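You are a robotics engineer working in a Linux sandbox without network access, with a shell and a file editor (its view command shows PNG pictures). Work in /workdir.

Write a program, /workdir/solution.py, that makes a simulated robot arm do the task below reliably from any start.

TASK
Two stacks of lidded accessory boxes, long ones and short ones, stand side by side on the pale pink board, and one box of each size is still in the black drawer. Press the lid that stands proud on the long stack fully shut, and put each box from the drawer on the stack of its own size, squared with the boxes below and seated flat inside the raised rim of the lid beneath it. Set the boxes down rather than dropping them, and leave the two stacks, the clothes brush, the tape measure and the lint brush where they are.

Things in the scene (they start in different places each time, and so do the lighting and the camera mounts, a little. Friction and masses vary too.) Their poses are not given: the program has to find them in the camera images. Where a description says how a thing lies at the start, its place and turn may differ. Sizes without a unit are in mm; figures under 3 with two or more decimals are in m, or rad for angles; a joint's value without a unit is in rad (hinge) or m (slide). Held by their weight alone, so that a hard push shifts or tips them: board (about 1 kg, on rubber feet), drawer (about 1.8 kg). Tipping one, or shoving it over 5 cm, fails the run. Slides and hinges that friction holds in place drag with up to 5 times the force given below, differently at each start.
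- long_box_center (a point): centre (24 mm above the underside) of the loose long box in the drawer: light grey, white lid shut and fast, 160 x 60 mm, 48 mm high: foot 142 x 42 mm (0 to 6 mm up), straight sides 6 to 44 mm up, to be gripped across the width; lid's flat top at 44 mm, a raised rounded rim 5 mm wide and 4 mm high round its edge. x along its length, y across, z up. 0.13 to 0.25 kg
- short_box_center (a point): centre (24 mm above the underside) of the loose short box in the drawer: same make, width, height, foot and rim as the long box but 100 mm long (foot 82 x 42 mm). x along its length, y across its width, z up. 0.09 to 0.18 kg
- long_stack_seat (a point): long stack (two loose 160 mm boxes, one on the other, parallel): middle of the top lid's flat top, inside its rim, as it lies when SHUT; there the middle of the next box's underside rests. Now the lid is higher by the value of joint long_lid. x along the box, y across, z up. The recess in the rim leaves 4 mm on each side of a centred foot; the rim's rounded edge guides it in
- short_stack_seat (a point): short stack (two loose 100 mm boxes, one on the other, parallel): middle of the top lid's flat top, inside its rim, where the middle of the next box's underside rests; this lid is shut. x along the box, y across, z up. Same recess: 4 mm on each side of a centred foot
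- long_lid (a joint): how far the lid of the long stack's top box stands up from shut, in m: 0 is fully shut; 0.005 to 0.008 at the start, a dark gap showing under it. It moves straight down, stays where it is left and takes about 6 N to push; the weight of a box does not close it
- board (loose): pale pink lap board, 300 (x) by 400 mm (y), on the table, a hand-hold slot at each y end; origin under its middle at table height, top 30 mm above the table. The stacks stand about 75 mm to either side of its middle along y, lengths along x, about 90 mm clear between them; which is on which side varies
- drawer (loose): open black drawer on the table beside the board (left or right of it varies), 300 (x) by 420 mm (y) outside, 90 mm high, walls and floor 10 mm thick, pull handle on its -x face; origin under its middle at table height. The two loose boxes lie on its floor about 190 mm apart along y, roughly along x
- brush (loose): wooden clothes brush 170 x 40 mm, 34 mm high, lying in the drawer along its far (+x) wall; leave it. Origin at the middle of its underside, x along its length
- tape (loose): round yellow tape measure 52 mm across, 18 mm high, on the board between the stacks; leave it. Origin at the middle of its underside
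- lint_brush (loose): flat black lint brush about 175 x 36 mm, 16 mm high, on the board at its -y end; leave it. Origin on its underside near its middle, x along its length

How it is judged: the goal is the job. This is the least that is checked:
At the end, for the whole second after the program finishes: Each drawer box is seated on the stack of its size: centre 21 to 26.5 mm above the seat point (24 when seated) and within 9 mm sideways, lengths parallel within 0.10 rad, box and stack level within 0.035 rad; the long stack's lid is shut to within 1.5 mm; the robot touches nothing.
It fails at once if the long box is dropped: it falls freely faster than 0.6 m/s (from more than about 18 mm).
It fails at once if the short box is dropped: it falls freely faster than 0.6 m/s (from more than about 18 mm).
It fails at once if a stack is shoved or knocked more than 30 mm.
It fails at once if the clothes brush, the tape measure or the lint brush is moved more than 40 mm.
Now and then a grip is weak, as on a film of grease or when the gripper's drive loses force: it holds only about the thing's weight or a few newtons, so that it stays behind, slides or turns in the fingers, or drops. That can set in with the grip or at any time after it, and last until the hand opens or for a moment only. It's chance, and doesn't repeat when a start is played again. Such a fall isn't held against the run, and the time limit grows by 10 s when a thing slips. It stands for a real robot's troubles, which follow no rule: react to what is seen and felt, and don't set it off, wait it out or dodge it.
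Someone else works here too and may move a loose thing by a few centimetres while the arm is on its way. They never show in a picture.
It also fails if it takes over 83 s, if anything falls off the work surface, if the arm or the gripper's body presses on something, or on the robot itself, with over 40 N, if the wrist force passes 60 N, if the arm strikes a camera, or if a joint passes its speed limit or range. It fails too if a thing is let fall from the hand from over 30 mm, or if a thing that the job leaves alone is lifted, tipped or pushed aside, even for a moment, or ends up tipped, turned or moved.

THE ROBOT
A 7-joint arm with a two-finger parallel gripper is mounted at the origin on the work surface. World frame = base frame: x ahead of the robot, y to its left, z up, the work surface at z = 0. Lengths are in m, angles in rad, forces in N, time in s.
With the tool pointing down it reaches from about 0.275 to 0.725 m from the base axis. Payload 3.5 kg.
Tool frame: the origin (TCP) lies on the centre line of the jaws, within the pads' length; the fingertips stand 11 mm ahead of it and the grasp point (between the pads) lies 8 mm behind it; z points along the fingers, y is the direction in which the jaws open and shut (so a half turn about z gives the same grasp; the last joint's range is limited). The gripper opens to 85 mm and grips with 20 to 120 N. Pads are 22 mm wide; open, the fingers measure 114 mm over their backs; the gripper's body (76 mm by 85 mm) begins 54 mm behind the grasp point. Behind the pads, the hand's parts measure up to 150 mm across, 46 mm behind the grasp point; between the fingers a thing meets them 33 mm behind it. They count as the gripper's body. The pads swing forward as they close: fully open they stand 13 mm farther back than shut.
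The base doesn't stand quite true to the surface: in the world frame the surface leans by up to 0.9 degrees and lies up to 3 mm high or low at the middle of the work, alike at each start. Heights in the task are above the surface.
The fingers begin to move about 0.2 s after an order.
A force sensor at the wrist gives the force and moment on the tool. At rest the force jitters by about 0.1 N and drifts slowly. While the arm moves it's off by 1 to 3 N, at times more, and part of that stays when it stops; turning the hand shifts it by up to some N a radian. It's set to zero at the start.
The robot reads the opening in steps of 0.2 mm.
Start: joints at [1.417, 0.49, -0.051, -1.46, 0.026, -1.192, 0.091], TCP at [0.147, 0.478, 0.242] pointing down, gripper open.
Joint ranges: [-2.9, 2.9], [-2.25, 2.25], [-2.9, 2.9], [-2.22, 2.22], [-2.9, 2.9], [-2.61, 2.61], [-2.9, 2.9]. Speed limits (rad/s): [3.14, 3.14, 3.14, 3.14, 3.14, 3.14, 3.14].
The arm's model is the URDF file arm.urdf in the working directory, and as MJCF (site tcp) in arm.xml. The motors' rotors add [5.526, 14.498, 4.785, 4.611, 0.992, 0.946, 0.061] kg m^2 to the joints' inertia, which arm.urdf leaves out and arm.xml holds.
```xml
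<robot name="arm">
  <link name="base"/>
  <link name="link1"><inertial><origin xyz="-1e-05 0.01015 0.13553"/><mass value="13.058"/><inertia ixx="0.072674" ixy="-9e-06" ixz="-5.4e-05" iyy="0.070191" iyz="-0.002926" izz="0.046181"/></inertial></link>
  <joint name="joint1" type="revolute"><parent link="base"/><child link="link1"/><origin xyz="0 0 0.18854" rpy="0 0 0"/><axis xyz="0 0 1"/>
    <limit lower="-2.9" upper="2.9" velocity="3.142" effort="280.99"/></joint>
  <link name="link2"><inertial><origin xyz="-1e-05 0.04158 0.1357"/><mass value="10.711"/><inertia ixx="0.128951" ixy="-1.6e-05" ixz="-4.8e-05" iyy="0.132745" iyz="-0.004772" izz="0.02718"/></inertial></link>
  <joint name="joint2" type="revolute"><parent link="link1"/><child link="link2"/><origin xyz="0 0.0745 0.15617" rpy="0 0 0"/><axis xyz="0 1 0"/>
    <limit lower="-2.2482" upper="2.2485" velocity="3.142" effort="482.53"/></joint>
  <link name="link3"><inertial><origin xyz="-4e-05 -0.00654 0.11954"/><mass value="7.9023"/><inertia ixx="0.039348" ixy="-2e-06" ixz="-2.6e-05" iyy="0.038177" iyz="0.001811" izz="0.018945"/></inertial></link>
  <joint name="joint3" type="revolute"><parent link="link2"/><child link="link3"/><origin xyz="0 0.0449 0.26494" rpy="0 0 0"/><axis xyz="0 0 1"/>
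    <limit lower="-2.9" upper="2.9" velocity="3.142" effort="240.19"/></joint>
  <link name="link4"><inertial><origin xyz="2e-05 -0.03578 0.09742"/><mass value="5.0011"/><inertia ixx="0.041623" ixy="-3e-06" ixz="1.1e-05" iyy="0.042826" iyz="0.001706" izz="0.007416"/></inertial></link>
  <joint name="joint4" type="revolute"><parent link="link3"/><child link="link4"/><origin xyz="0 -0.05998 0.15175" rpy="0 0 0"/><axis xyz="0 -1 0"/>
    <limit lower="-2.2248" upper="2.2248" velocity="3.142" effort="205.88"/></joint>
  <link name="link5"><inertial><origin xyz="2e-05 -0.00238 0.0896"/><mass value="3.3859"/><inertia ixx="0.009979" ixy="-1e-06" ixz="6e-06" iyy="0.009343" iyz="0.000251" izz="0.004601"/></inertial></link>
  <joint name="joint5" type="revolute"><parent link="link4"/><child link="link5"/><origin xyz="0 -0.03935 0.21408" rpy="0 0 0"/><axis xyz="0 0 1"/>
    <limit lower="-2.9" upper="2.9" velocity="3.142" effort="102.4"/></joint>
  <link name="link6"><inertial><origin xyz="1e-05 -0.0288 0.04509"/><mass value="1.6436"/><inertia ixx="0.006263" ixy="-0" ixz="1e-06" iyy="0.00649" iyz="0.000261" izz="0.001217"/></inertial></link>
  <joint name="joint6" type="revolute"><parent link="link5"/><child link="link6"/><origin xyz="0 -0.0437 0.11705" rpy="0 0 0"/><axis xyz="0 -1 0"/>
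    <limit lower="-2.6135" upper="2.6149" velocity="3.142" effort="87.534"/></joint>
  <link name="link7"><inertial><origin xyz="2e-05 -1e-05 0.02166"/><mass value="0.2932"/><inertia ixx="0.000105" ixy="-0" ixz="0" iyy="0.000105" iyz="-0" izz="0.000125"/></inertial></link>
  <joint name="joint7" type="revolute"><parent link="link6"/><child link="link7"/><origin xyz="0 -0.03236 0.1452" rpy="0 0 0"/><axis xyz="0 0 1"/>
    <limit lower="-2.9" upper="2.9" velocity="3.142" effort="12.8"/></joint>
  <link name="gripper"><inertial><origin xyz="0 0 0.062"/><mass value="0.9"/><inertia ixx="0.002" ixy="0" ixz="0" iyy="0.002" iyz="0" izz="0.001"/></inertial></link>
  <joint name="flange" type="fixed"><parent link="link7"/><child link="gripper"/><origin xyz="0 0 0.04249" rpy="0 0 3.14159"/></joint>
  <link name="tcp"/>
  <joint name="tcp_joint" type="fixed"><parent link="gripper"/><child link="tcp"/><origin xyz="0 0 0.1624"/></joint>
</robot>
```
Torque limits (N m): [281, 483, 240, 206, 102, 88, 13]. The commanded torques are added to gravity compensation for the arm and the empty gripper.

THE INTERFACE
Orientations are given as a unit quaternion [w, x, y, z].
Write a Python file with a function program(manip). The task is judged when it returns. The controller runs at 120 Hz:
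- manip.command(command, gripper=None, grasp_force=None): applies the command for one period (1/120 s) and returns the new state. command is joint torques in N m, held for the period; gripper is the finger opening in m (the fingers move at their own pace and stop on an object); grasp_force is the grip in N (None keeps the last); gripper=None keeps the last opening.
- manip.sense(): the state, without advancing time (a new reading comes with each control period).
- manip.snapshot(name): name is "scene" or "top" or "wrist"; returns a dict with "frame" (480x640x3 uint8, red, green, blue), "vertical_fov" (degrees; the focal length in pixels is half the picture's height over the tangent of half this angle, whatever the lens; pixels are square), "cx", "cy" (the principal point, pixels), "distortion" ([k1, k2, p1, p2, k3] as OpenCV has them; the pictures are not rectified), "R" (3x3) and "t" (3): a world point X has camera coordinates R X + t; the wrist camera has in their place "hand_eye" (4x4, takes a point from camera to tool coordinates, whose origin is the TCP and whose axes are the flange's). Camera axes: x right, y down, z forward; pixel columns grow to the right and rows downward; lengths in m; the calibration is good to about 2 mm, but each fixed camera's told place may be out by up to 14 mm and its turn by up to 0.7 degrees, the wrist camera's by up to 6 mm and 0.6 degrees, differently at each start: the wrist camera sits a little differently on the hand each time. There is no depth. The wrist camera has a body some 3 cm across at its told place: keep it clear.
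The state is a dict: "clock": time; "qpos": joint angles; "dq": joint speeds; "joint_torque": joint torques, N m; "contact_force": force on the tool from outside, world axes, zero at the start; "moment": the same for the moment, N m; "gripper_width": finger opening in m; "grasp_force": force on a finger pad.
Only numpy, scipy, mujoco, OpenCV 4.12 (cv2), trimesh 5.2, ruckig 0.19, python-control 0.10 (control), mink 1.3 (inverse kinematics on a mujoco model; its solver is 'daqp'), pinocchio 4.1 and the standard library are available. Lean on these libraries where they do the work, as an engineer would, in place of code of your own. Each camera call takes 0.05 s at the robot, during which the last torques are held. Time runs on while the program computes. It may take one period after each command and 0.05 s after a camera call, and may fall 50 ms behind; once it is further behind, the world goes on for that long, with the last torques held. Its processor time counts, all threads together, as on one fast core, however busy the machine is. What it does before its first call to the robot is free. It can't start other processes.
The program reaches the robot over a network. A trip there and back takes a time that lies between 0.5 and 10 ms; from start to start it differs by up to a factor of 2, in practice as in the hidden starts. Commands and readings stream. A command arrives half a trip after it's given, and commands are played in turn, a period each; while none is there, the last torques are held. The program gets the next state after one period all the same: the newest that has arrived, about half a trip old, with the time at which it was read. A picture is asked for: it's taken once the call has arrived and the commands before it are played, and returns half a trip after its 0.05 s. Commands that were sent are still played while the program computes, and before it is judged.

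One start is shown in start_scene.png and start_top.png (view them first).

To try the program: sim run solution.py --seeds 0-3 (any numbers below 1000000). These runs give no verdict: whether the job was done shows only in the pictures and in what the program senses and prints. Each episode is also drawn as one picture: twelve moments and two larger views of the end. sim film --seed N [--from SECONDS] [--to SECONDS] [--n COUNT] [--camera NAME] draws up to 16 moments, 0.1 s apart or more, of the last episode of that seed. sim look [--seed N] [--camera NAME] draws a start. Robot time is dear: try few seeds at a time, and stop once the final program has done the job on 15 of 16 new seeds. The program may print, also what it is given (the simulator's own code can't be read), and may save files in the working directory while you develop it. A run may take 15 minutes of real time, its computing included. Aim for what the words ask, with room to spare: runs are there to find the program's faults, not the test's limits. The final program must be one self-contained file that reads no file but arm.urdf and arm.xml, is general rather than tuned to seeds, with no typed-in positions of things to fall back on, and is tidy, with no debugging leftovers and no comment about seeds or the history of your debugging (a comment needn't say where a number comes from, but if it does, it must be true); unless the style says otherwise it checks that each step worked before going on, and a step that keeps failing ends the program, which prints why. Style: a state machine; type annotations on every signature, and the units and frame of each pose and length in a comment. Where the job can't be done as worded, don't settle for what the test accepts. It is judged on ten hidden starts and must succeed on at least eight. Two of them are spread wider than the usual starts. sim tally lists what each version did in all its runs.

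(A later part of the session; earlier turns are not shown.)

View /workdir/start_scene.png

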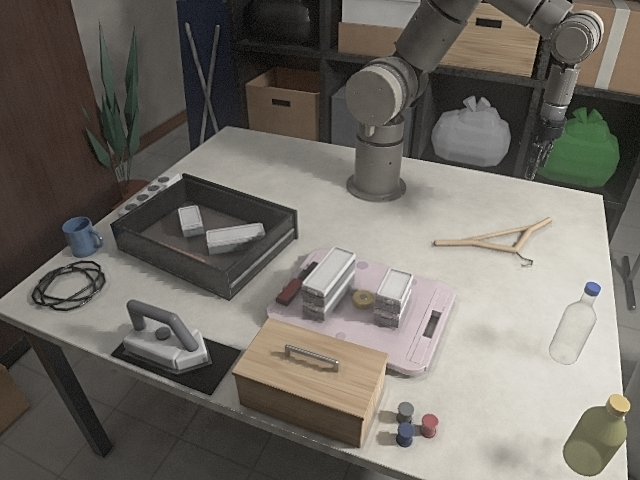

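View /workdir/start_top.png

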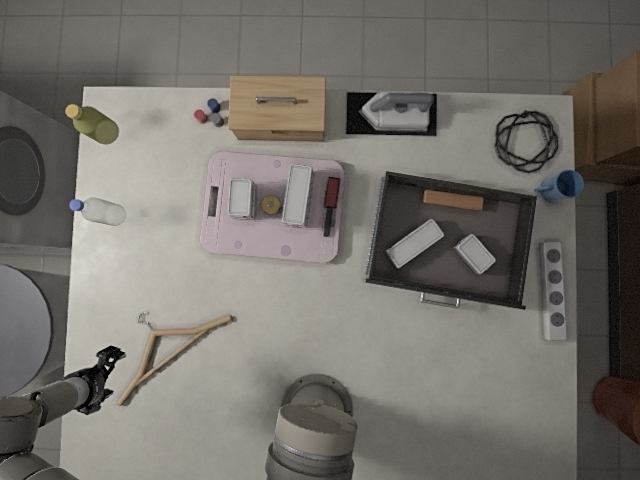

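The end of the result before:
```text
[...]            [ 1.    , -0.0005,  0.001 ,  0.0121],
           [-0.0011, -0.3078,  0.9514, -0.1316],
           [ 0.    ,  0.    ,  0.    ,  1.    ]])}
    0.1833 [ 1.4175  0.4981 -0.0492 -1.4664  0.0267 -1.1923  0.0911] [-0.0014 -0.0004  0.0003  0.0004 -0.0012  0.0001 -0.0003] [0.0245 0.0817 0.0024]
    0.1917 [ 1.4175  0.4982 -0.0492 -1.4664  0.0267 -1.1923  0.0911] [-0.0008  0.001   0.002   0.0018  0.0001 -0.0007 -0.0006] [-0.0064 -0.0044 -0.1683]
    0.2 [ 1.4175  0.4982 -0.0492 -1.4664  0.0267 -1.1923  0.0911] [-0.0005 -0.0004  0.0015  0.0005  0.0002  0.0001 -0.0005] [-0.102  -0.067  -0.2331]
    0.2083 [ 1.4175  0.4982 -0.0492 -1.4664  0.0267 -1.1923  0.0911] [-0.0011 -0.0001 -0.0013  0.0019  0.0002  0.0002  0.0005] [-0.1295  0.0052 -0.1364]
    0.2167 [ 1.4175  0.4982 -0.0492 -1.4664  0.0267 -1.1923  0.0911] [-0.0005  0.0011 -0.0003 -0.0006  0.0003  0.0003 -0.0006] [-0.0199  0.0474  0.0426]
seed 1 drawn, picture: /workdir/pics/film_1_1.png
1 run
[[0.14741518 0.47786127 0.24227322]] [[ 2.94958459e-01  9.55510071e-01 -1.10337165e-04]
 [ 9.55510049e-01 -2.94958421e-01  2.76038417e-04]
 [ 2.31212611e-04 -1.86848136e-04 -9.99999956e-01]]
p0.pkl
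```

```bash
cd /workdir; cat > dev/p1.py <<'E'
import numpy as np,pickle,mujoco,mink,ruckig,cv2,time
from scipy.spatial.transform import Rotation as Rot
DT=1/120
def toolR(yaw): return Rot.from_euler('z',yaw).as_matrix()@np.diag([1.,-1,-1])
class Arm:
    def __init__(s,m):
        s.model=mujoco.MjModel.from_xml_path('arm.xml'); s.model.opt.gravity[:]=0
        s.data=mujoco.MjData(s.model); s.cfg=mink.Configuration(s.model)
        s.task=mink.FrameTask('tcp','site',1.0,0.5); s.post=mink.PostureTask(s.model,cost=[0,0,2e-3,0,0,0,0]); s.post.set_target(np.zeros(7))
        s.lim=[mink.ConfigurationLimit(s.model,min_distance_from_limits=0.05)]
        s.post.gain=0.01
        s.m=m; s.st=m.sense(); s.cfg.update(s.st['qpos']); s.v=np.zeros(7); s.I=np.zeros(7)
        T=s.fk(s.st['qpos']); s.x=np.r_[T[:3,3],np.arctan2(T[1,0],T[0,0])]; s.log=[]
    def fk(s,q):
        s.data.qpos[:]=q; mujoco.mj_kinematics(s.model,s.data); T=np.eye(4); T[:3,3]=s.data.site_xpos[0]; T[:3,:3]=s.data.site_xmat[0].reshape(3,3); return T
    def tick(s,x=None,g=None):
        if x is not None: s.x=np.array(x)
        q0=s.cfg.q.copy()
        s.task.set_target(mink.SE3.from_rotation_and_translation(mink.SO3.from_matrix(toolR(s.x[3])),s.x[:3]))
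        v=mink.solve_ik(s.cfg,[s.task,s.post],DT,'daqp',damping=1e-7,limits=s.lim); s.cfg.integrate_inplace(v,DT)
        a=np.clip((v-s.v)/DT,-15,15); vm=s.v; s.v=v
        e=q0-vm*DT*0.6-s.st['qpos']; ed=vm-s.st['dq']
        w=28
        s.I=np.clip(s.I+e*DT*w*w*5,-3,3)
        s.data.qpos[:]=q0; s.data.qvel[:]=v; s.data.qacc[:]=a+w*w*e+1.6*w*ed+s.I
        mujoco.mj_inverse(s.model,s.data); tau=s.data.qfrc_inverse.copy()
        s.st=s.m.command(tau,gripper=g)
        s.log.append(np.r_[s.st['clock'],s.cfg.q,s.st['qpos'],s.st['dq'],tau,s.st['contact_force'],s.x,s.fk(s.st['qpos'])[:3,3],v,s.st['gripper_width']])
    def move(s,x,v=0.45):
        i=ruckig.InputParameter(4); i.current_position=list(s.x); i.target_position=list(x)
        i.max_velocity=[v,v,v,1.8]; i.max_acceleration=[1.2,1.2,1.2,5]; i.max_jerk=[8,8,8,30]; i.synchronization=ruckig.Synchronization.Phase
        t=ruckig.Trajectory(4); ruckig.Ruckig(4).calculate(i,t)
        for k in range(1,int(t.duration/DT)+2): s.tick(t.at_time(min(k*DT,t.duration))[0])
    def hold(s,t):
        for _ in range(int(t/DT)): s.tick()
def unproj(c,uv,z):
    f=240/np.tan(np.radians(c['vertical_fov'])/2); d=c['R'].T@np.array([(uv[0]-c['cx'])/f,(uv[1]-c['cy'])/f,1]); o=-c['R'].T@c['t']; return o+d*(z-o[2])/d[2]
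def program(m):
    a=Arm(m); top=m.snapshot('top'); sc=m.snapshot('scene'); views=[]
    im=cv2.GaussianBlur(top['frame'],(5,5),0).astype(float)
    sd=1 if im[300,240,0]-im[300,240,1]>8 else 2
    px={1:[(230,288),(352,220),(428,222)],2:[(410,222),(275,231),(200,230)]}[sd]
    def shot():
        a.hold(0.25); q=a.st['qpos']; w=m.snapshot('wrist'); a.tick(); w['T']=a.fk(q); w['T2']=a.fk(a.st['qpos']); w['clock']=a.st['clock']; views.append(w)
    a.move(a.x+[0,0,.06,0])
    def look(p,yaw,h):
        off=0.08-np.tan(0.31-0.15)*(h+.13)
        a.move([p[0]-off*np.cos(yaw),p[1]-off*np.sin(yaw),p[2]+h,yaw]); shot()
    b=unproj(top,px[0],0.122); az=np.arctan2(b[1],b[0])
    for y in (1.4,0,-1.4): look(b,az+y,0.14)
    look(b,az,0.06)
    for p in px[1:]:
        b=unproj(top,p,0.058); az=np.arctan2(b[1],b[0])
        look(b,az,0.16);look(b,az+0.5,0.08)
    pickle.dump(dict(top=top,scene=sc,views=views,log=np.array(a.log)),open(f'data/p1_{sd}.pkl','wb'))
E
cat > dev/fake.py <<'E'
import mujoco,numpy as np,pickle
class Fake:
    def __init__(s,delay=1):
        s.m=mujoco.MjModel.from_xml_path('arm.xml'); s.m.opt.gravity[:]=0; s.m.opt.timestep=1/960; s.m.dof_frictionloss[:]=[2,3,2,2,.7,.7,.2]
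        s.d=mujoco.MjData(s.m); s.d.qpos[:]=[1.417, 0.49, -0.051, -1.46, 0.026, -1.192, 0.091]; s.q=[np.zeros(7)]*delay; s.c=pickle.load(open('data/p0.pkl','rb'))
    def sense(s): return dict(clock=s.d.time,qpos=s.d.qpos.copy(),dq=s.d.qvel+np.random.randn(7)*.001,contact_force=np.zeros(3),gripper_width=.085,grasp_force=0,moment=np.zeros(3))
    def command(s,t,gripper=None,grasp_force=None):
        s.q.append(t); s.d.qfrc_applied[:]=s.q.pop(0); mujoco.mj_step(s.m,s.d,8); return s.sense()
    def snapshot(s,n): mujoco.mj_step(s.m,s.d,48); return dict(s.c[n])
E
cat > dev/t1.py <<'E'
import sys;sys.path.insert(0,'dev')
import p1,fake,time,pickle,numpy as np
np.set_printoptions(precision=4,suppress=True,linewidth=150)
t=time.time();p1.program(fake.Fake(2));L=pickle.load(open('data/p1_1.pkl','rb'))['log'];print((time.time()-t)/len(L),L[-1,0])
print(abs(L[:,1:8]-L[:,8:15]).max(0),abs(L[:,15:22]).max(0),abs(L[:,22:29]).max(0),L[-1,32:39])
E
python3 dev/t1.py
```

```text
Traceback (most recent call last):
  File "/workdir/dev/t1.py", line 4, in <module>
    t=time.time();p1.program(fake.Fake(2));L=pickle.load(open('data/p1_1.pkl','rb'))['log'];print((time.time()-t)/len(L),L[-1,0])
                                                         ~~~~^^^^^^^^^^^^^^^^^^^^^^
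FileNotFoundError: [Errno 2] No such file or directory: 'data/p1_1.pkl'
```

```bash
cd /workdir; sed -i 's/sd=1 if .*/sd=1 if im[245,190:260,0].mean()>110 else 2/' dev/p1.py; rm data/p1*; python3 dev/t1.py
```

```text
0.0006927741165215981 12.091666666669548
[0.007  0.0023 0.0012 0.0045 0.001  0.0032 0.0137] [1.3609 0.5007 0.098  0.9756 0.0481 0.6374 2.5794] [30.3433 43.04   35.5981 19.8861  6.0122  4.1303  0.8441] [ 0.4851 -0.2942  0.138  -0.0062  0.485  -0.2944  0.1379]
```

```bash
cd /workdir; rm data/p1*; sim run dev/p1.py --seeds 1-2; cat > dev/v1.py <<'E'
import pickle,numpy as np,cv2
np.set_printoptions(precision=4,suppress=True,linewidth=150)
for sd in (1,2):
    D=pickle.load(open(f'data/p1_{sd}.pkl','rb'));L=D['log']
    print(abs(L[:,1:8]-L[:,8:15]).max(0),abs(L[:,15:22]).max(0),abs(L[:,22:29]).max(0))
    print(D['views'][0]['hand_eye'],D['views'][0]['vertical_fov'])
    for v in D['views']:
        i=np.searchsorted(L[:,0],v['clock'])-1; print(L[i,32:36],(L[i,36:39]-L[i,32:35])*1e3,(v['T2']-v['T'])[:3,3]*1e3,L[i,29:32])
    im=[v['frame'][...,::-1] for v in D['views']]
    cv2.imwrite(f'm{sd}.png',np.vstack([np.hstack(im[i:i+2]) for i in range(0,8,2)]))
E
python3 dev/v1.py
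```

View /workdir/m1.png

View /workdir/m2.png

```text
seed 1: ran (13.49 s)
  peaks (forces smoothed over 0.04 s; joint_speed as a share of its limit): {'wrist_N': 6.53, 'joint_speed': 0.82}
seed 2: ran (14.7 s)
  peaks (forces smoothed over 0.04 s; joint_speed as a share of its limit): {'wrist_N': 6.54, 'joint_speed': 0.6}
seed 1 drawn, picture: /workdir/pics/film_3_1.png
seed 2 drawn, picture: /workdir/pics/film_3_2.png
2 run
[0.0077 0.0116 0.0022 0.0189 0.003  0.0219 0.0201] [1.3683 0.4887 0.0782 0.9779 0.0952 0.9337 2.5634] [128.7839 869.0475  18.4807 455.0311  13.8064 100.666    0.9528]
[[-0.0001 -0.9514 -0.3078  0.08  ]
 [ 1.     -0.0005  0.001   0.0121]
 [-0.0011 -0.3078  0.9514 -0.1316]
 [ 0.      0.      0.      1.    ]] 66.32941946143683
[0.3751 0.2112 0.262  1.9964] [ 0.215  -0.0035 -0.1057] [ 0.1186 -0.1561  0.0055] [ 0.16    0.8066 -0.3124]
[0.3299 0.224  0.262  0.5964] [-0.1576  0.2041  0.0028] [ 0.2263 -0.2467  0.0653] [-0.0937  0.3105 -0.2455]
[ 0.3347  0.2706  0.262  -0.8036] [0.0456 0.1681 0.0467] [ 0.0032  0.0747 -0.0175] [-0.9736  0.4066 -0.1578]
[0.3192 0.2167 0.182  0.5964] [-0.0435  0.0555 -0.093 ] [ 0.0958 -0.314  -0.0083] [-0.2733  0.1689  0.0904]
[ 0.5088 -0.0781  0.218  -0.1523] [ 0.1065  0.0228 -0.0544] [0.0277 0.011  0.0332] [-0.6301  0.1609 -0.0736]
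[ 0.4983 -0.0988  0.138   0.3477] [ 0.0302  0.1244 -0.1739] [-0.0294 -0.006  -0.0321] [-0.3517  0.0102  0.0873]
[ 0.5022 -0.2784  0.218  -0.5062] [-0.2052 -0.4962  0.1809] [ 0.4034  0.571  -0.1494] [-0.8717  0.1088  0.2258]
[ 0.4851 -0.2942  0.138  -0.0062] [ 0.074   0.1164 -0.1644] [-0.0886 -0.0466 -0.0504] [-0.4909  0.006   0.161 ]
[0.0075 0.0116 0.0022 0.0188 0.0031 0.0219 0.0151] [1.4745 0.867  0.0763 1.3795 0.0949 0.9338 1.8615] [127.9755 868.7852  18.7433 454.4823  13.8202 100.6093   0.9119]
[[-0.0001 -0.9514 -0.3078  0.08  ]
 [ 1.     -0.0005  0.001   0.0121]
 [-0.0011 -0.3078  0.9514 -0.1316]
 [ 0.      0.      0.      1.    ]] 66.32941946143683
[ 0.531  -0.2849  0.262   0.9672] [ 0.028  -0.2627 -0.0993] [0.0624 0.0105 0.0922] [-0.156  -0.4302 -0.0122]
[ 0.5186 -0.2396  0.262  -0.4328] [ 0.3471  1.13   -0.1816] [-0.4905 -0.7862 -0.139 ] [ 0.2271  0.2011 -0.0898]
[ 0.5611 -0.2197  0.262  -1.8328] [ 0.4493  0.7299 -0.2309] [-0.0256 -0.2542  0.0163] [-0.4948  0.3187 -0.106 ]
[ 0.5069 -0.2342  0.182  -0.4328] [ 0.0659 -0.0716  0.0834] [-0.0318  0.0292  0.0942] [-0.2826  0.0634  0.1988]
[0.4967 0.1064 0.218  0.2111] [-0.1392  0.684  -0.1329] [0.3075 0.0067 0.2706] [-0.0523 -0.2812  0.1258]
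[0.4942 0.0833 0.138  0.7111] [ 0.0147 -0.0592 -0.1408] [-0.0096  0.0128 -0.0112] [ 0.0713 -0.1791 -0.0232]
[0.5005 0.307  0.218  0.5502] [-0.1351  0.5597  0.0536] [ 0.1562 -0.3278 -0.0192] [-0.1717  0.2831 -0.3338]
[0.5059 0.2844 0.138  1.0502] [-0.0471 -0.0651 -0.2221] [ 0.0356 -0.0496  0.0178] [ 0.0718 -0.1097  0.0432]
```

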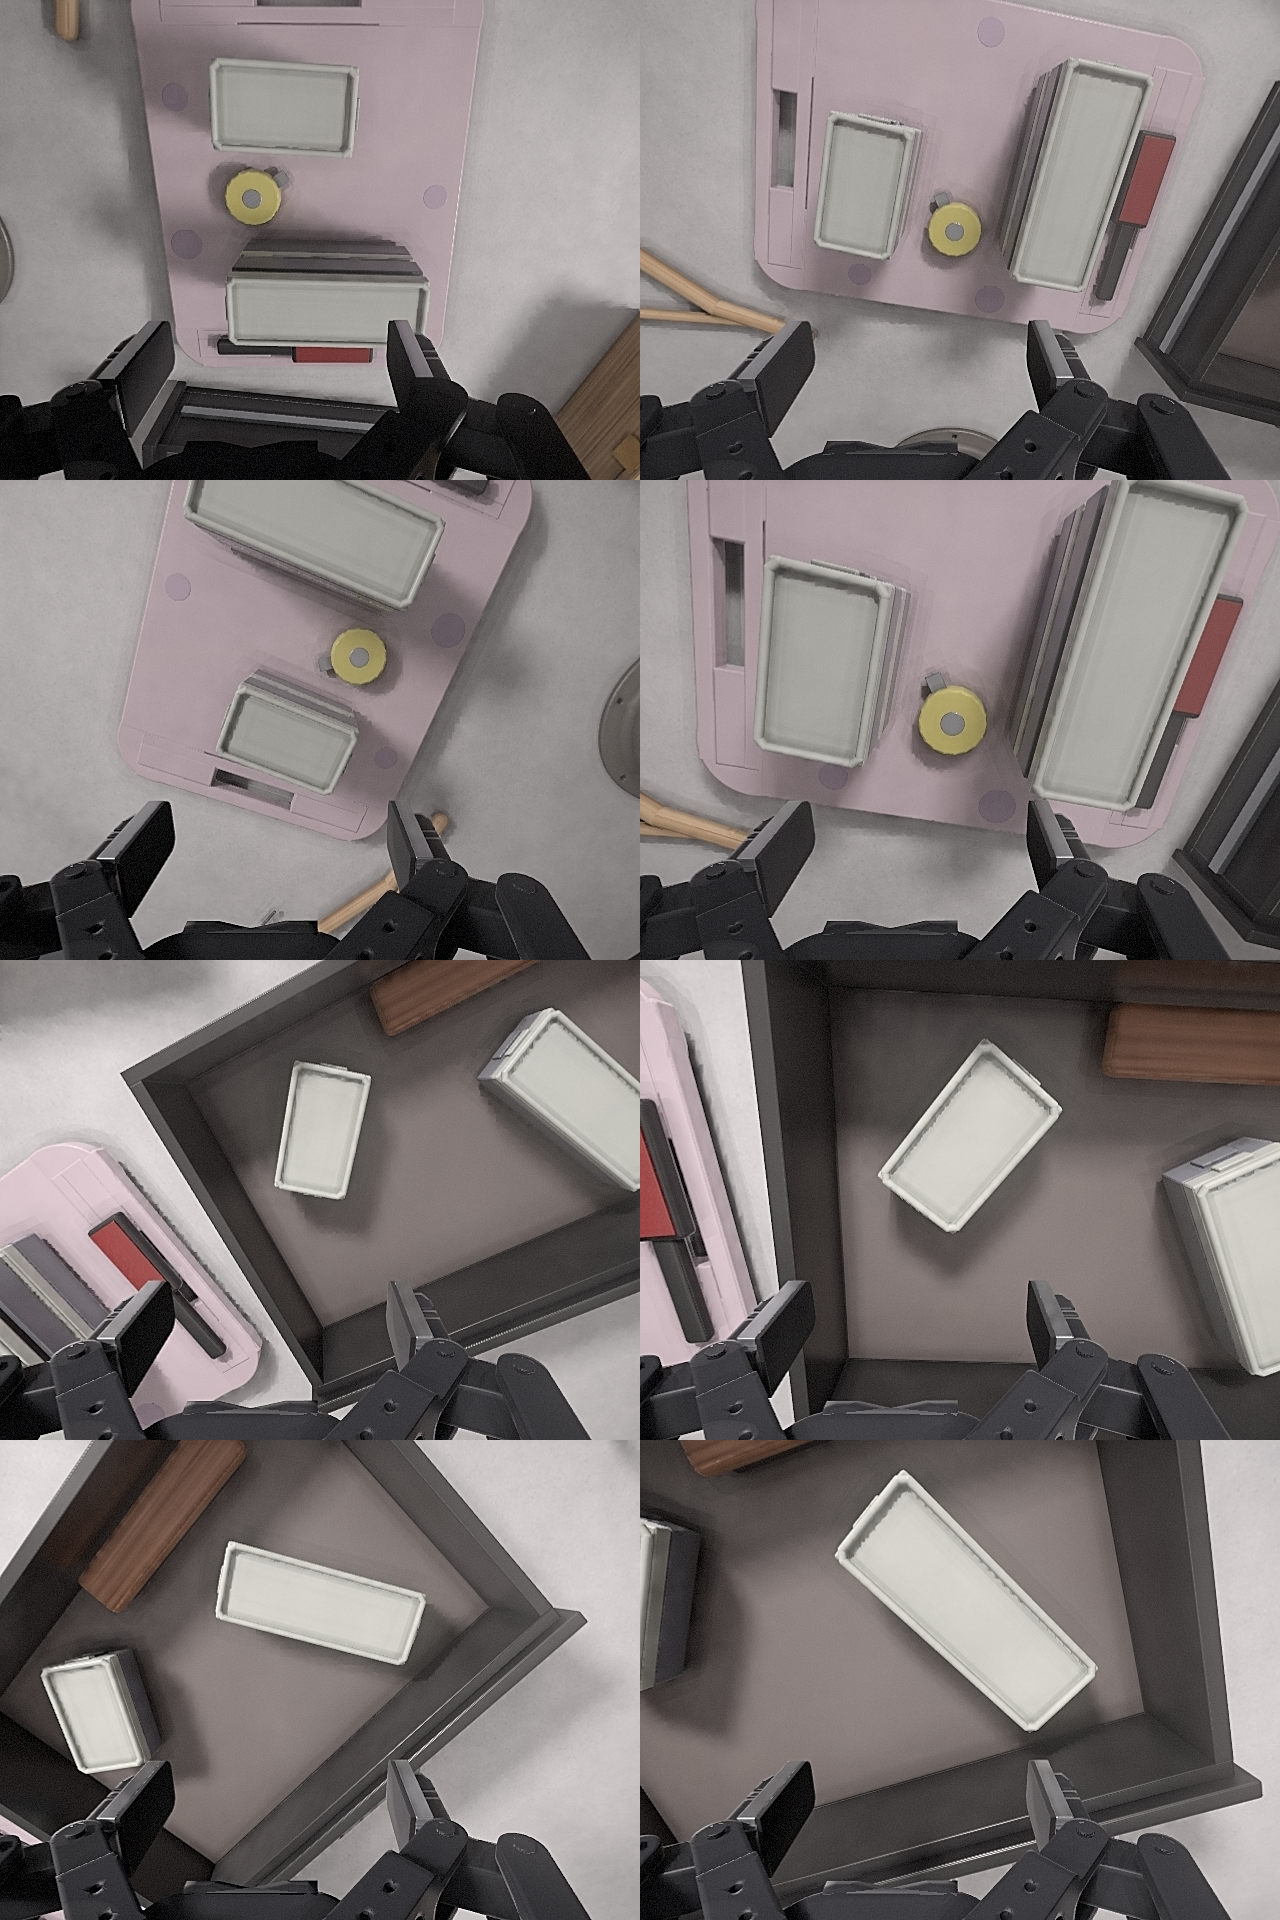

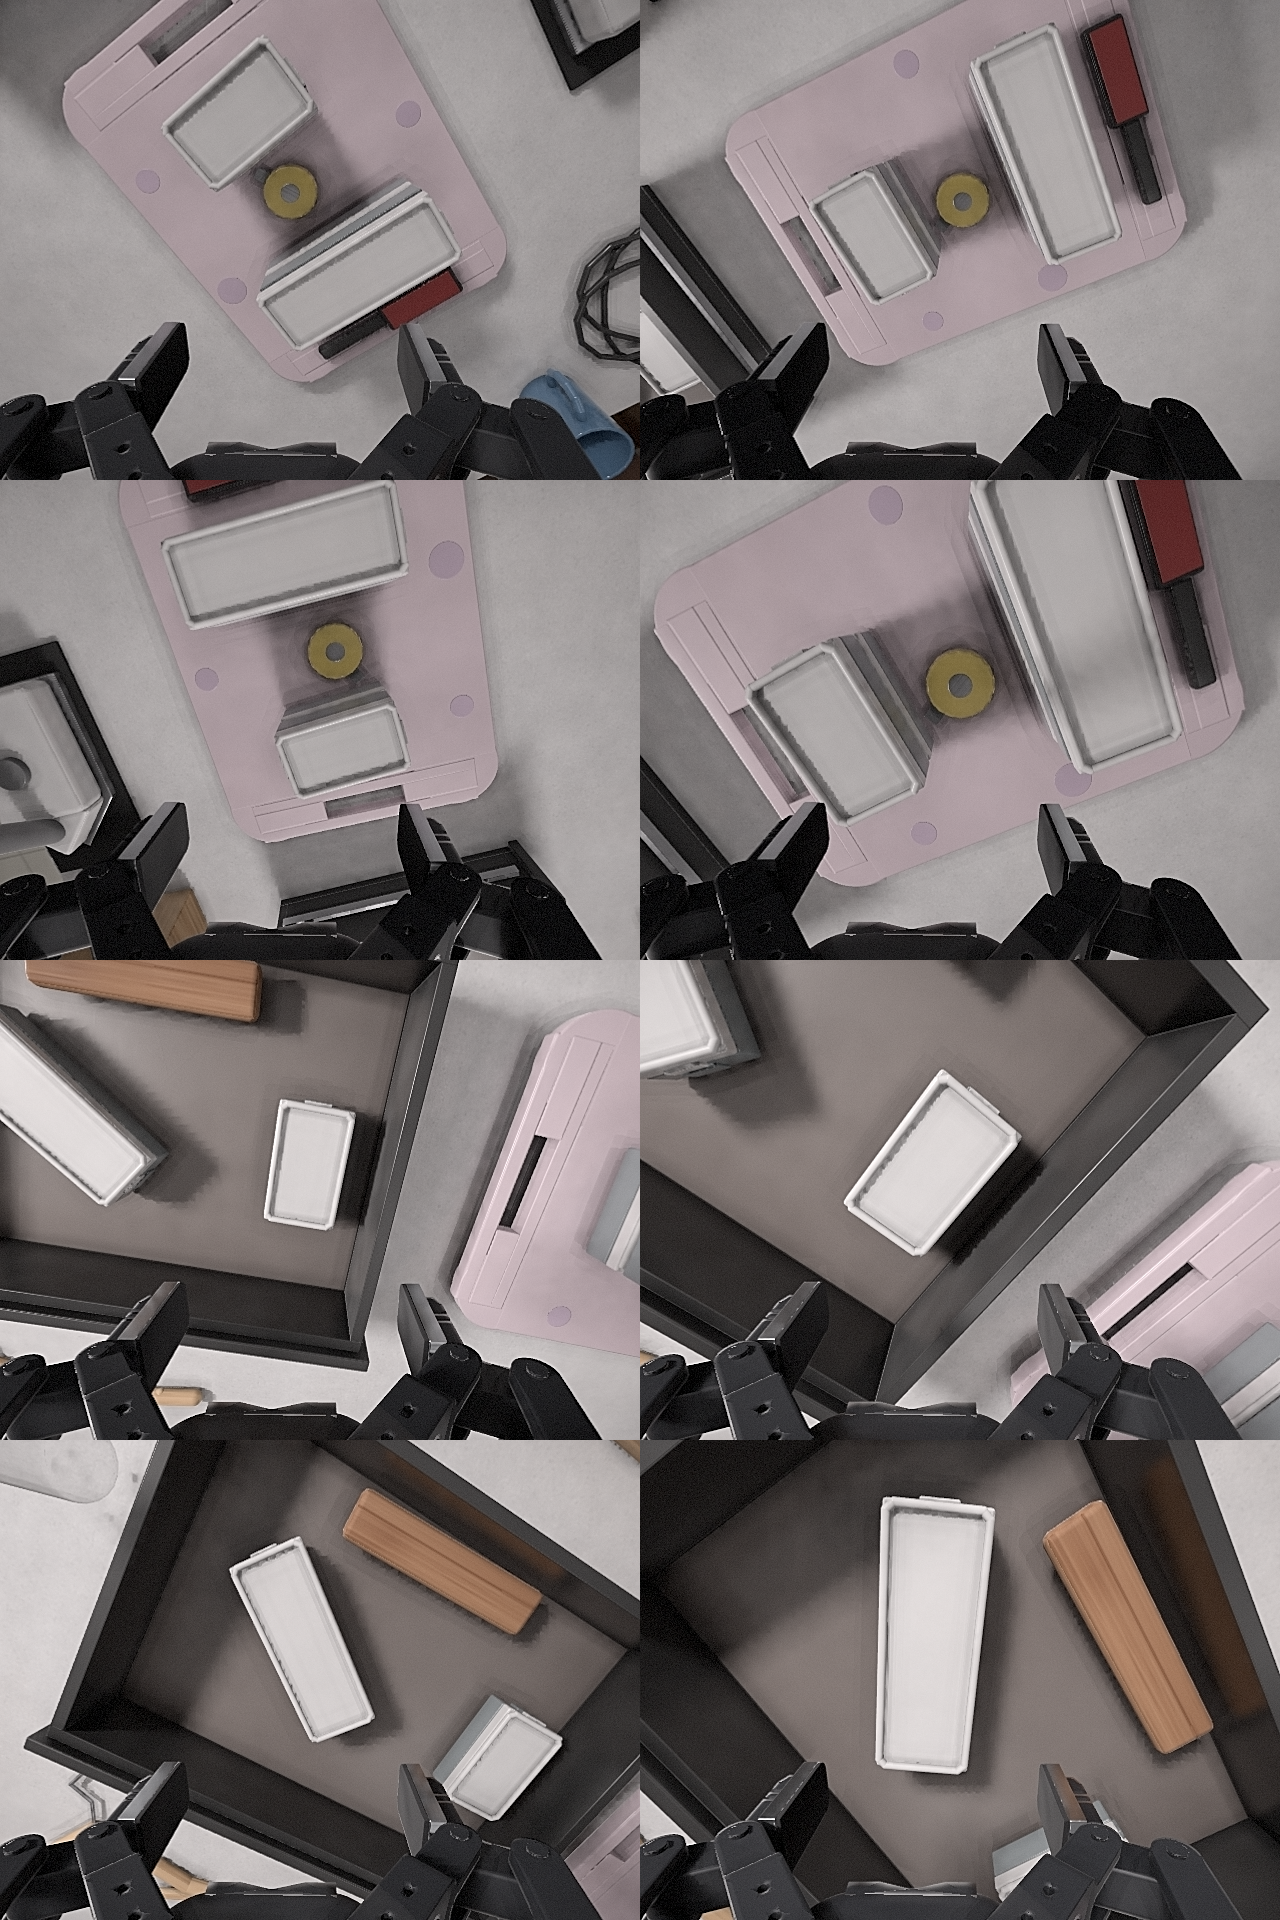

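```bash
cd /workdir; python3 -c "
import cv2,numpy as np
a=cv2.imread('m1.png');b=cv2.imread('m2.png')
c=[a[540:780,730:970],a[40:280,980:1220],b[600:840,730:970],b[1040:1280,820:1060],a[30:270,160:400],b[470:710,190:430]]
c=[cv2.resize(i,None,fx=2.6,fy=2.6,interpolation=cv2.INTER_CUBIC) for i in c]
cv2.imwrite('m.png',np.vstack([np.hstack(c[:3]),np.hstack(c[3:])]))
import pickle,matplotlib;matplotlib.use('Agg');import matplotlib.pyplot as P
L=pickle.load(open('data/p1_2.pkl','rb'))['log'][10:]
f,x=P.subplots(4,figsize=(16,12));x[0].plot(L[:,0],(L[:,36:39]-L[:,32:35])*1e3);x[0].set_ylim(-4,4);x[1].plot(L[:,0],L[:,22:29]);x[2].plot(L[:,0],L[:,29:32]);x[3].plot(L[:,0],L[:,15:22]);P.savefig('m1.png')
"
```

View /workdir/m.png

View /workdir/m1.png

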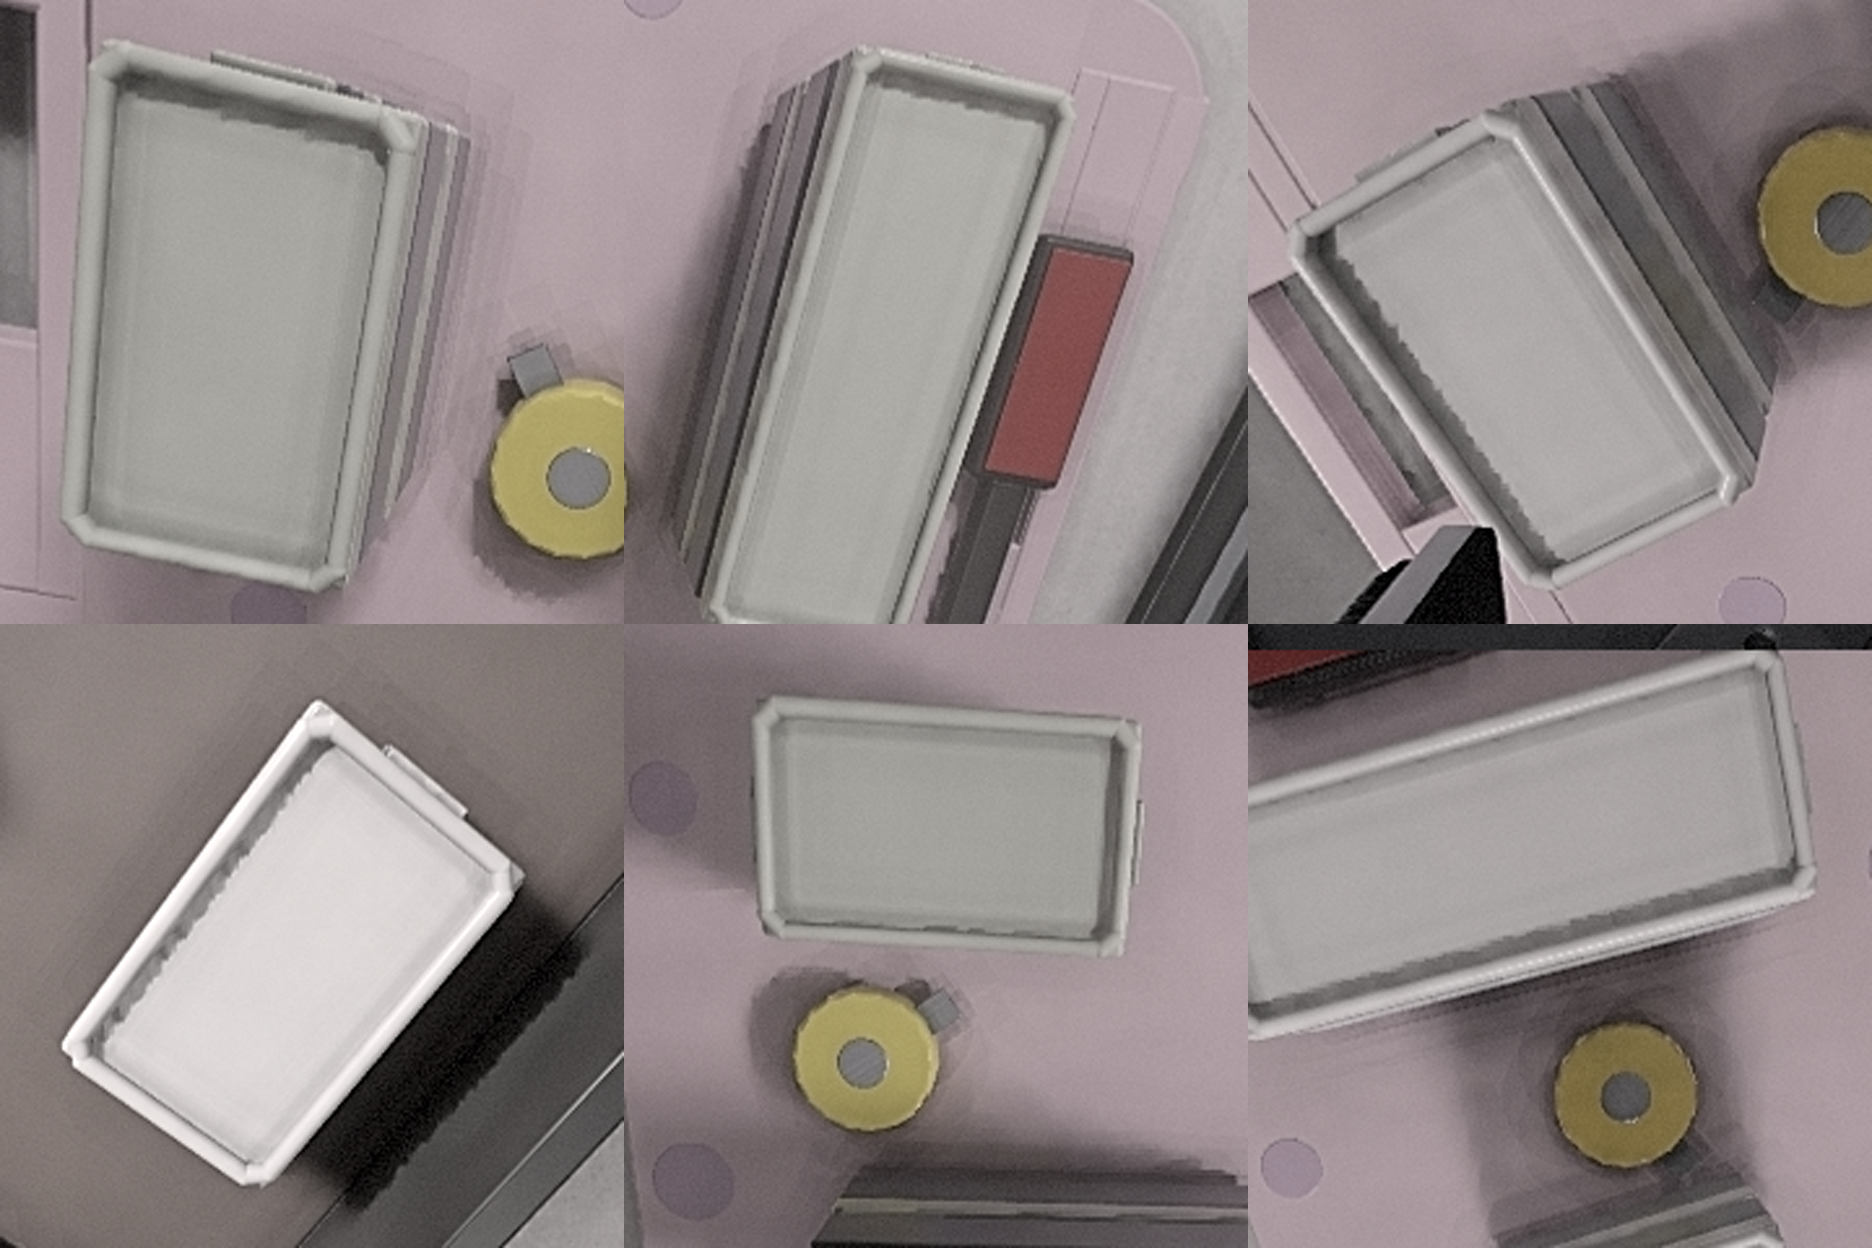

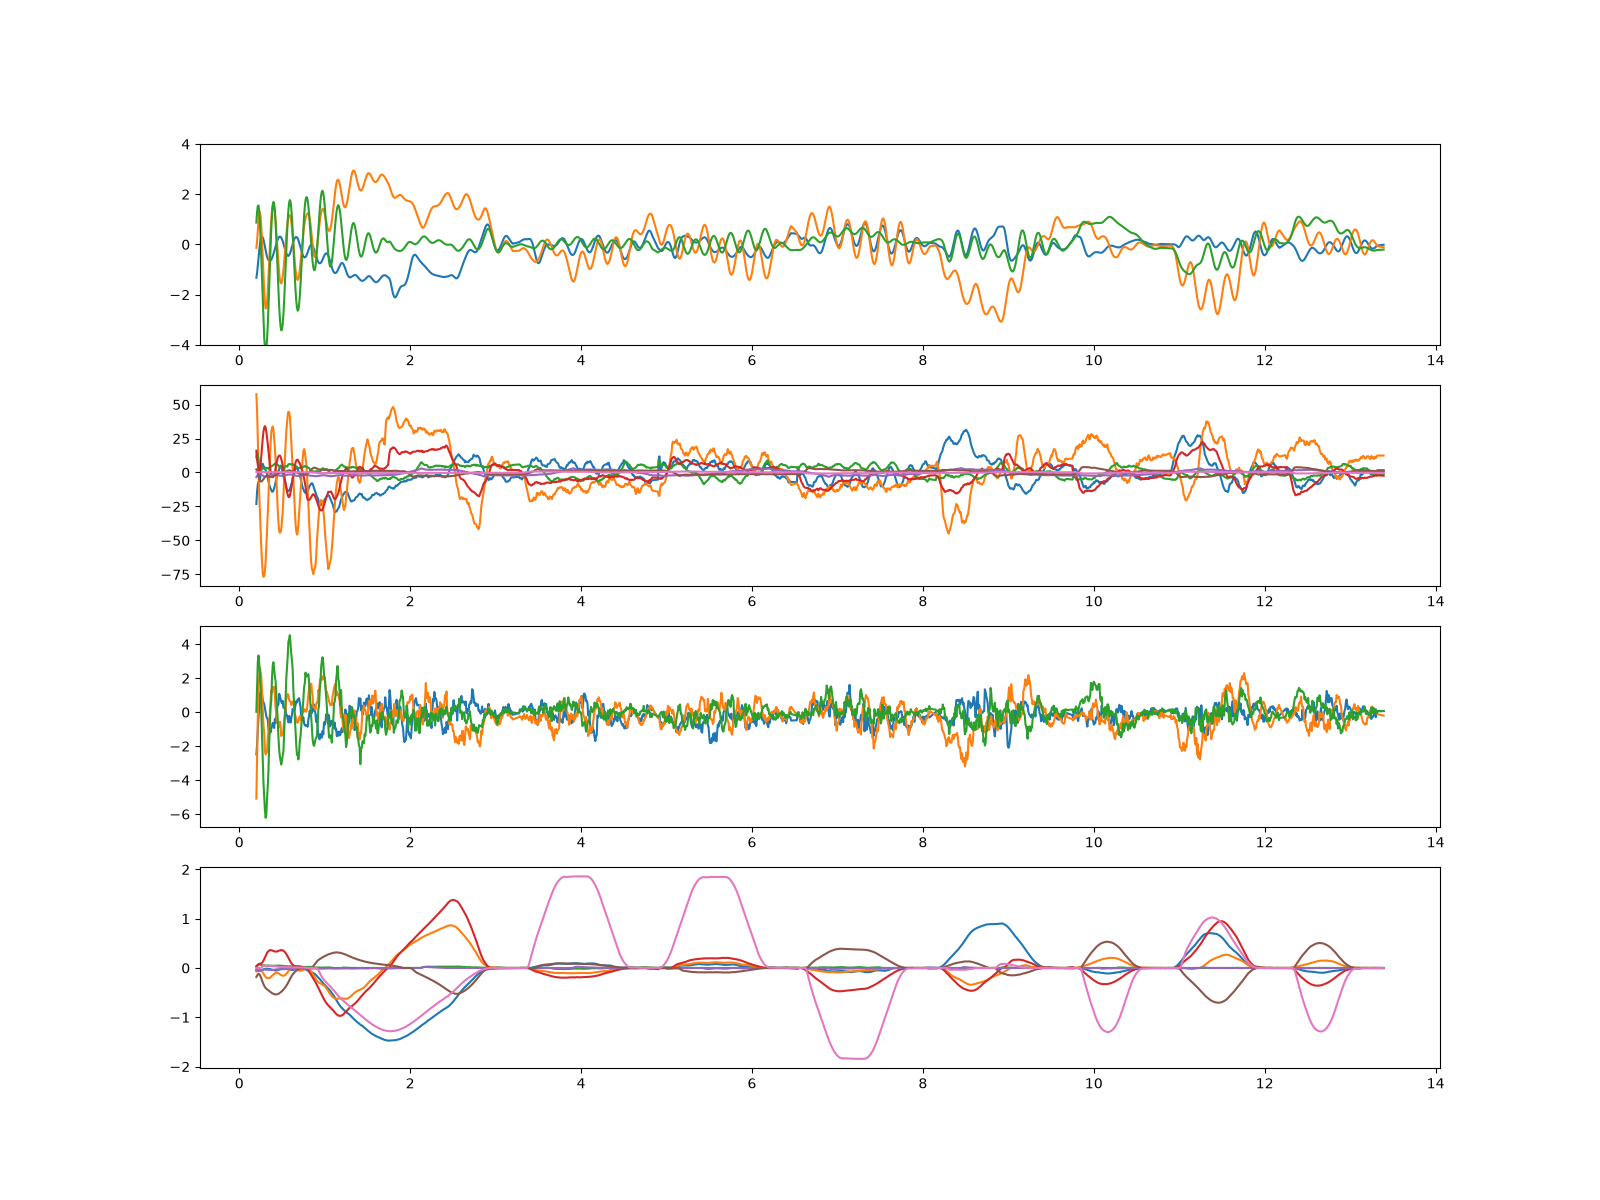

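```bash
cd /workdir; cat > dev/id.py <<'E'
import pickle,numpy as np,mujoco
from scipy.signal import lfilter,butter,filtfilt
np.set_printoptions(precision=3,suppress=True,linewidth=150)
m=mujoco.MjModel.from_xml_path('arm.xml');m.opt.gravity[:]=0;d=mujoco.MjData(m)
for sd in (1,2):
    L=pickle.load(open(f'data/p1_{sd}.pkl','rb'))['log'];print(L[:12,0]); print(L[:8,9],L[:8,16],L[:8,23])
    L=L[:330 if sd==2 else 200]
    q=L[:,8:15];dq=L[:,15:22];tau=np.clip(L[:,22:29],-np.array([281,483,240,206,102,88,13]),[281,483,240,206,102,88,13])
    v=np.gradient(q,1/120,axis=0)
    print('dq lag',[ (round(s,1),round(float(np.std(dq[20:-5,1]-np.interp(np.arange(len(q))-s,np.arange(len(q)),v[:,1])[20:-5])),4)) for s in np.arange(-.5,2.6,.5)])
    a=np.gradient(v,1/120,axis=0);T=[]
    for i in range(len(q)):
        d.qpos[:]=q[i];d.qvel[:]=v[i];d.qacc[:]=a[i];mujoco.mj_inverse(m,d);T.append(d.qfrc_inverse.copy())
    T=np.array(T);b,aa=butter(2,12/60);F=lambda x:filtfilt(b,aa,x,axis=0)
    for j in range(7):
        best=[]
        for s in np.arange(0,6,.25):
            tt=np.interp(np.arange(len(q))-s,np.arange(len(q)),tau[:,j])
            A=F(np.c_[T[:,j],np.tanh(v[:,j]/.01),v[:,j],np.ones(len(q))])[20:-5];y=F(tt)[20:-5];c=np.linalg.lstsq(A,y,rcond=None)[0];best.append((np.std(A@c-y),s,c))
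        print(j,min(best,key=lambda x:x[0]))
E
python3 dev/id.py
```

```text
[0.125 0.133 0.142 0.15  0.158 0.167 0.175 0.183 0.192 0.2   0.208 0.217]
[0.498 0.498 0.497 0.496 0.493 0.49  0.487 0.485] [ 0.    -0.148 -0.384 -0.392 -0.291 -0.193 -0.139 -0.122] [-275.264 -869.047  -68.466  124.039  137.711   77.71    28.585   19.243]
dq lag [(np.float64(-0.5), 0.0358), (np.float64(0.0), 0.0389), (np.float64(0.5), 0.0419), (np.float64(1.0), 0.0467), (np.float64(1.5), 0.051), (np.float64(2.0), 0.0566), (np.float64(2.5), 0.0615)]
0 (np.float64(2.2016416758377155), np.float64(1.0), array([ 0.927, -0.32 ,  4.337, -5.039]))
1 (np.float64(6.658984866363112), np.float64(2.0), array([ 0.656,  7.395, 25.058, -1.425]))
2 (np.float64(0.5488216619019498), np.float64(1.0), array([0.827, 0.041, 2.724, 4.504]))
3 (np.float64(2.548392353000409), np.float64(1.5), array([0.787, 3.982, 6.978, 0.359]))
4 (np.float64(0.0918056148972949), np.float64(0.5), array([ 0.766,  0.   , -0.119, -2.179]))
5 (np.float64(0.31112654102219445), np.float64(0.5), array([ 1.032,  1.639,  0.096, -0.141]))
6 (np.float64(0.023104498484821302), np.float64(1.0), array([0.985, 0.252, 0.158, 0.018]))
[0.117 0.125 0.133 0.142 0.15  0.158 0.167 0.175 0.183 0.192 0.2   0.208]
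[0.498 0.498 0.497 0.496 0.493 0.49  0.487 0.485] [ 0.    -0.149 -0.385 -0.391 -0.29  -0.192 -0.139 -0.121] [-275.835 -868.785  -68.439  124.22   137.687   77.495   28.083   19.394]
dq lag [(np.float64(-0.5), 0.0278), (np.float64(0.0), 0.0298), (np.float64(0.5), 0.0325), (np.float64(1.0), 0.0371), (np.float64(1.5), 0.0417), (np.float64(2.0), 0.0474), (np.float64(2.5), 0.0527)]
0 (np.float64(1.6530021680257065), np.float64(1.0), array([ 0.89 , -0.32 ,  4.096, -5.046]))
1 (np.float64(7.356428172622912), np.float64(2.0), array([ 0.745,  8.463, 16.304, -1.156]))
2 (np.float64(2.276907350824078), np.float64(5.5), array([ 0.239,  3.504, 32.528,  0.126]))
3 (np.float64(2.1384960470631107), np.float64(1.25), array([0.865, 4.653, 4.345, 0.022]))
4 (np.float64(1.0051984175916786), np.float64(2.25), array([  0.912,   3.132, -28.216,  -0.115]))
5 (np.float64(0.305974189915382), np.float64(0.75), array([ 1.   ,  1.448,  0.555, -0.06 ]))
6 (np.float64(0.03217541524589486), np.float64(1.75), array([0.989, 0.258, 0.163, 0.024]))
```

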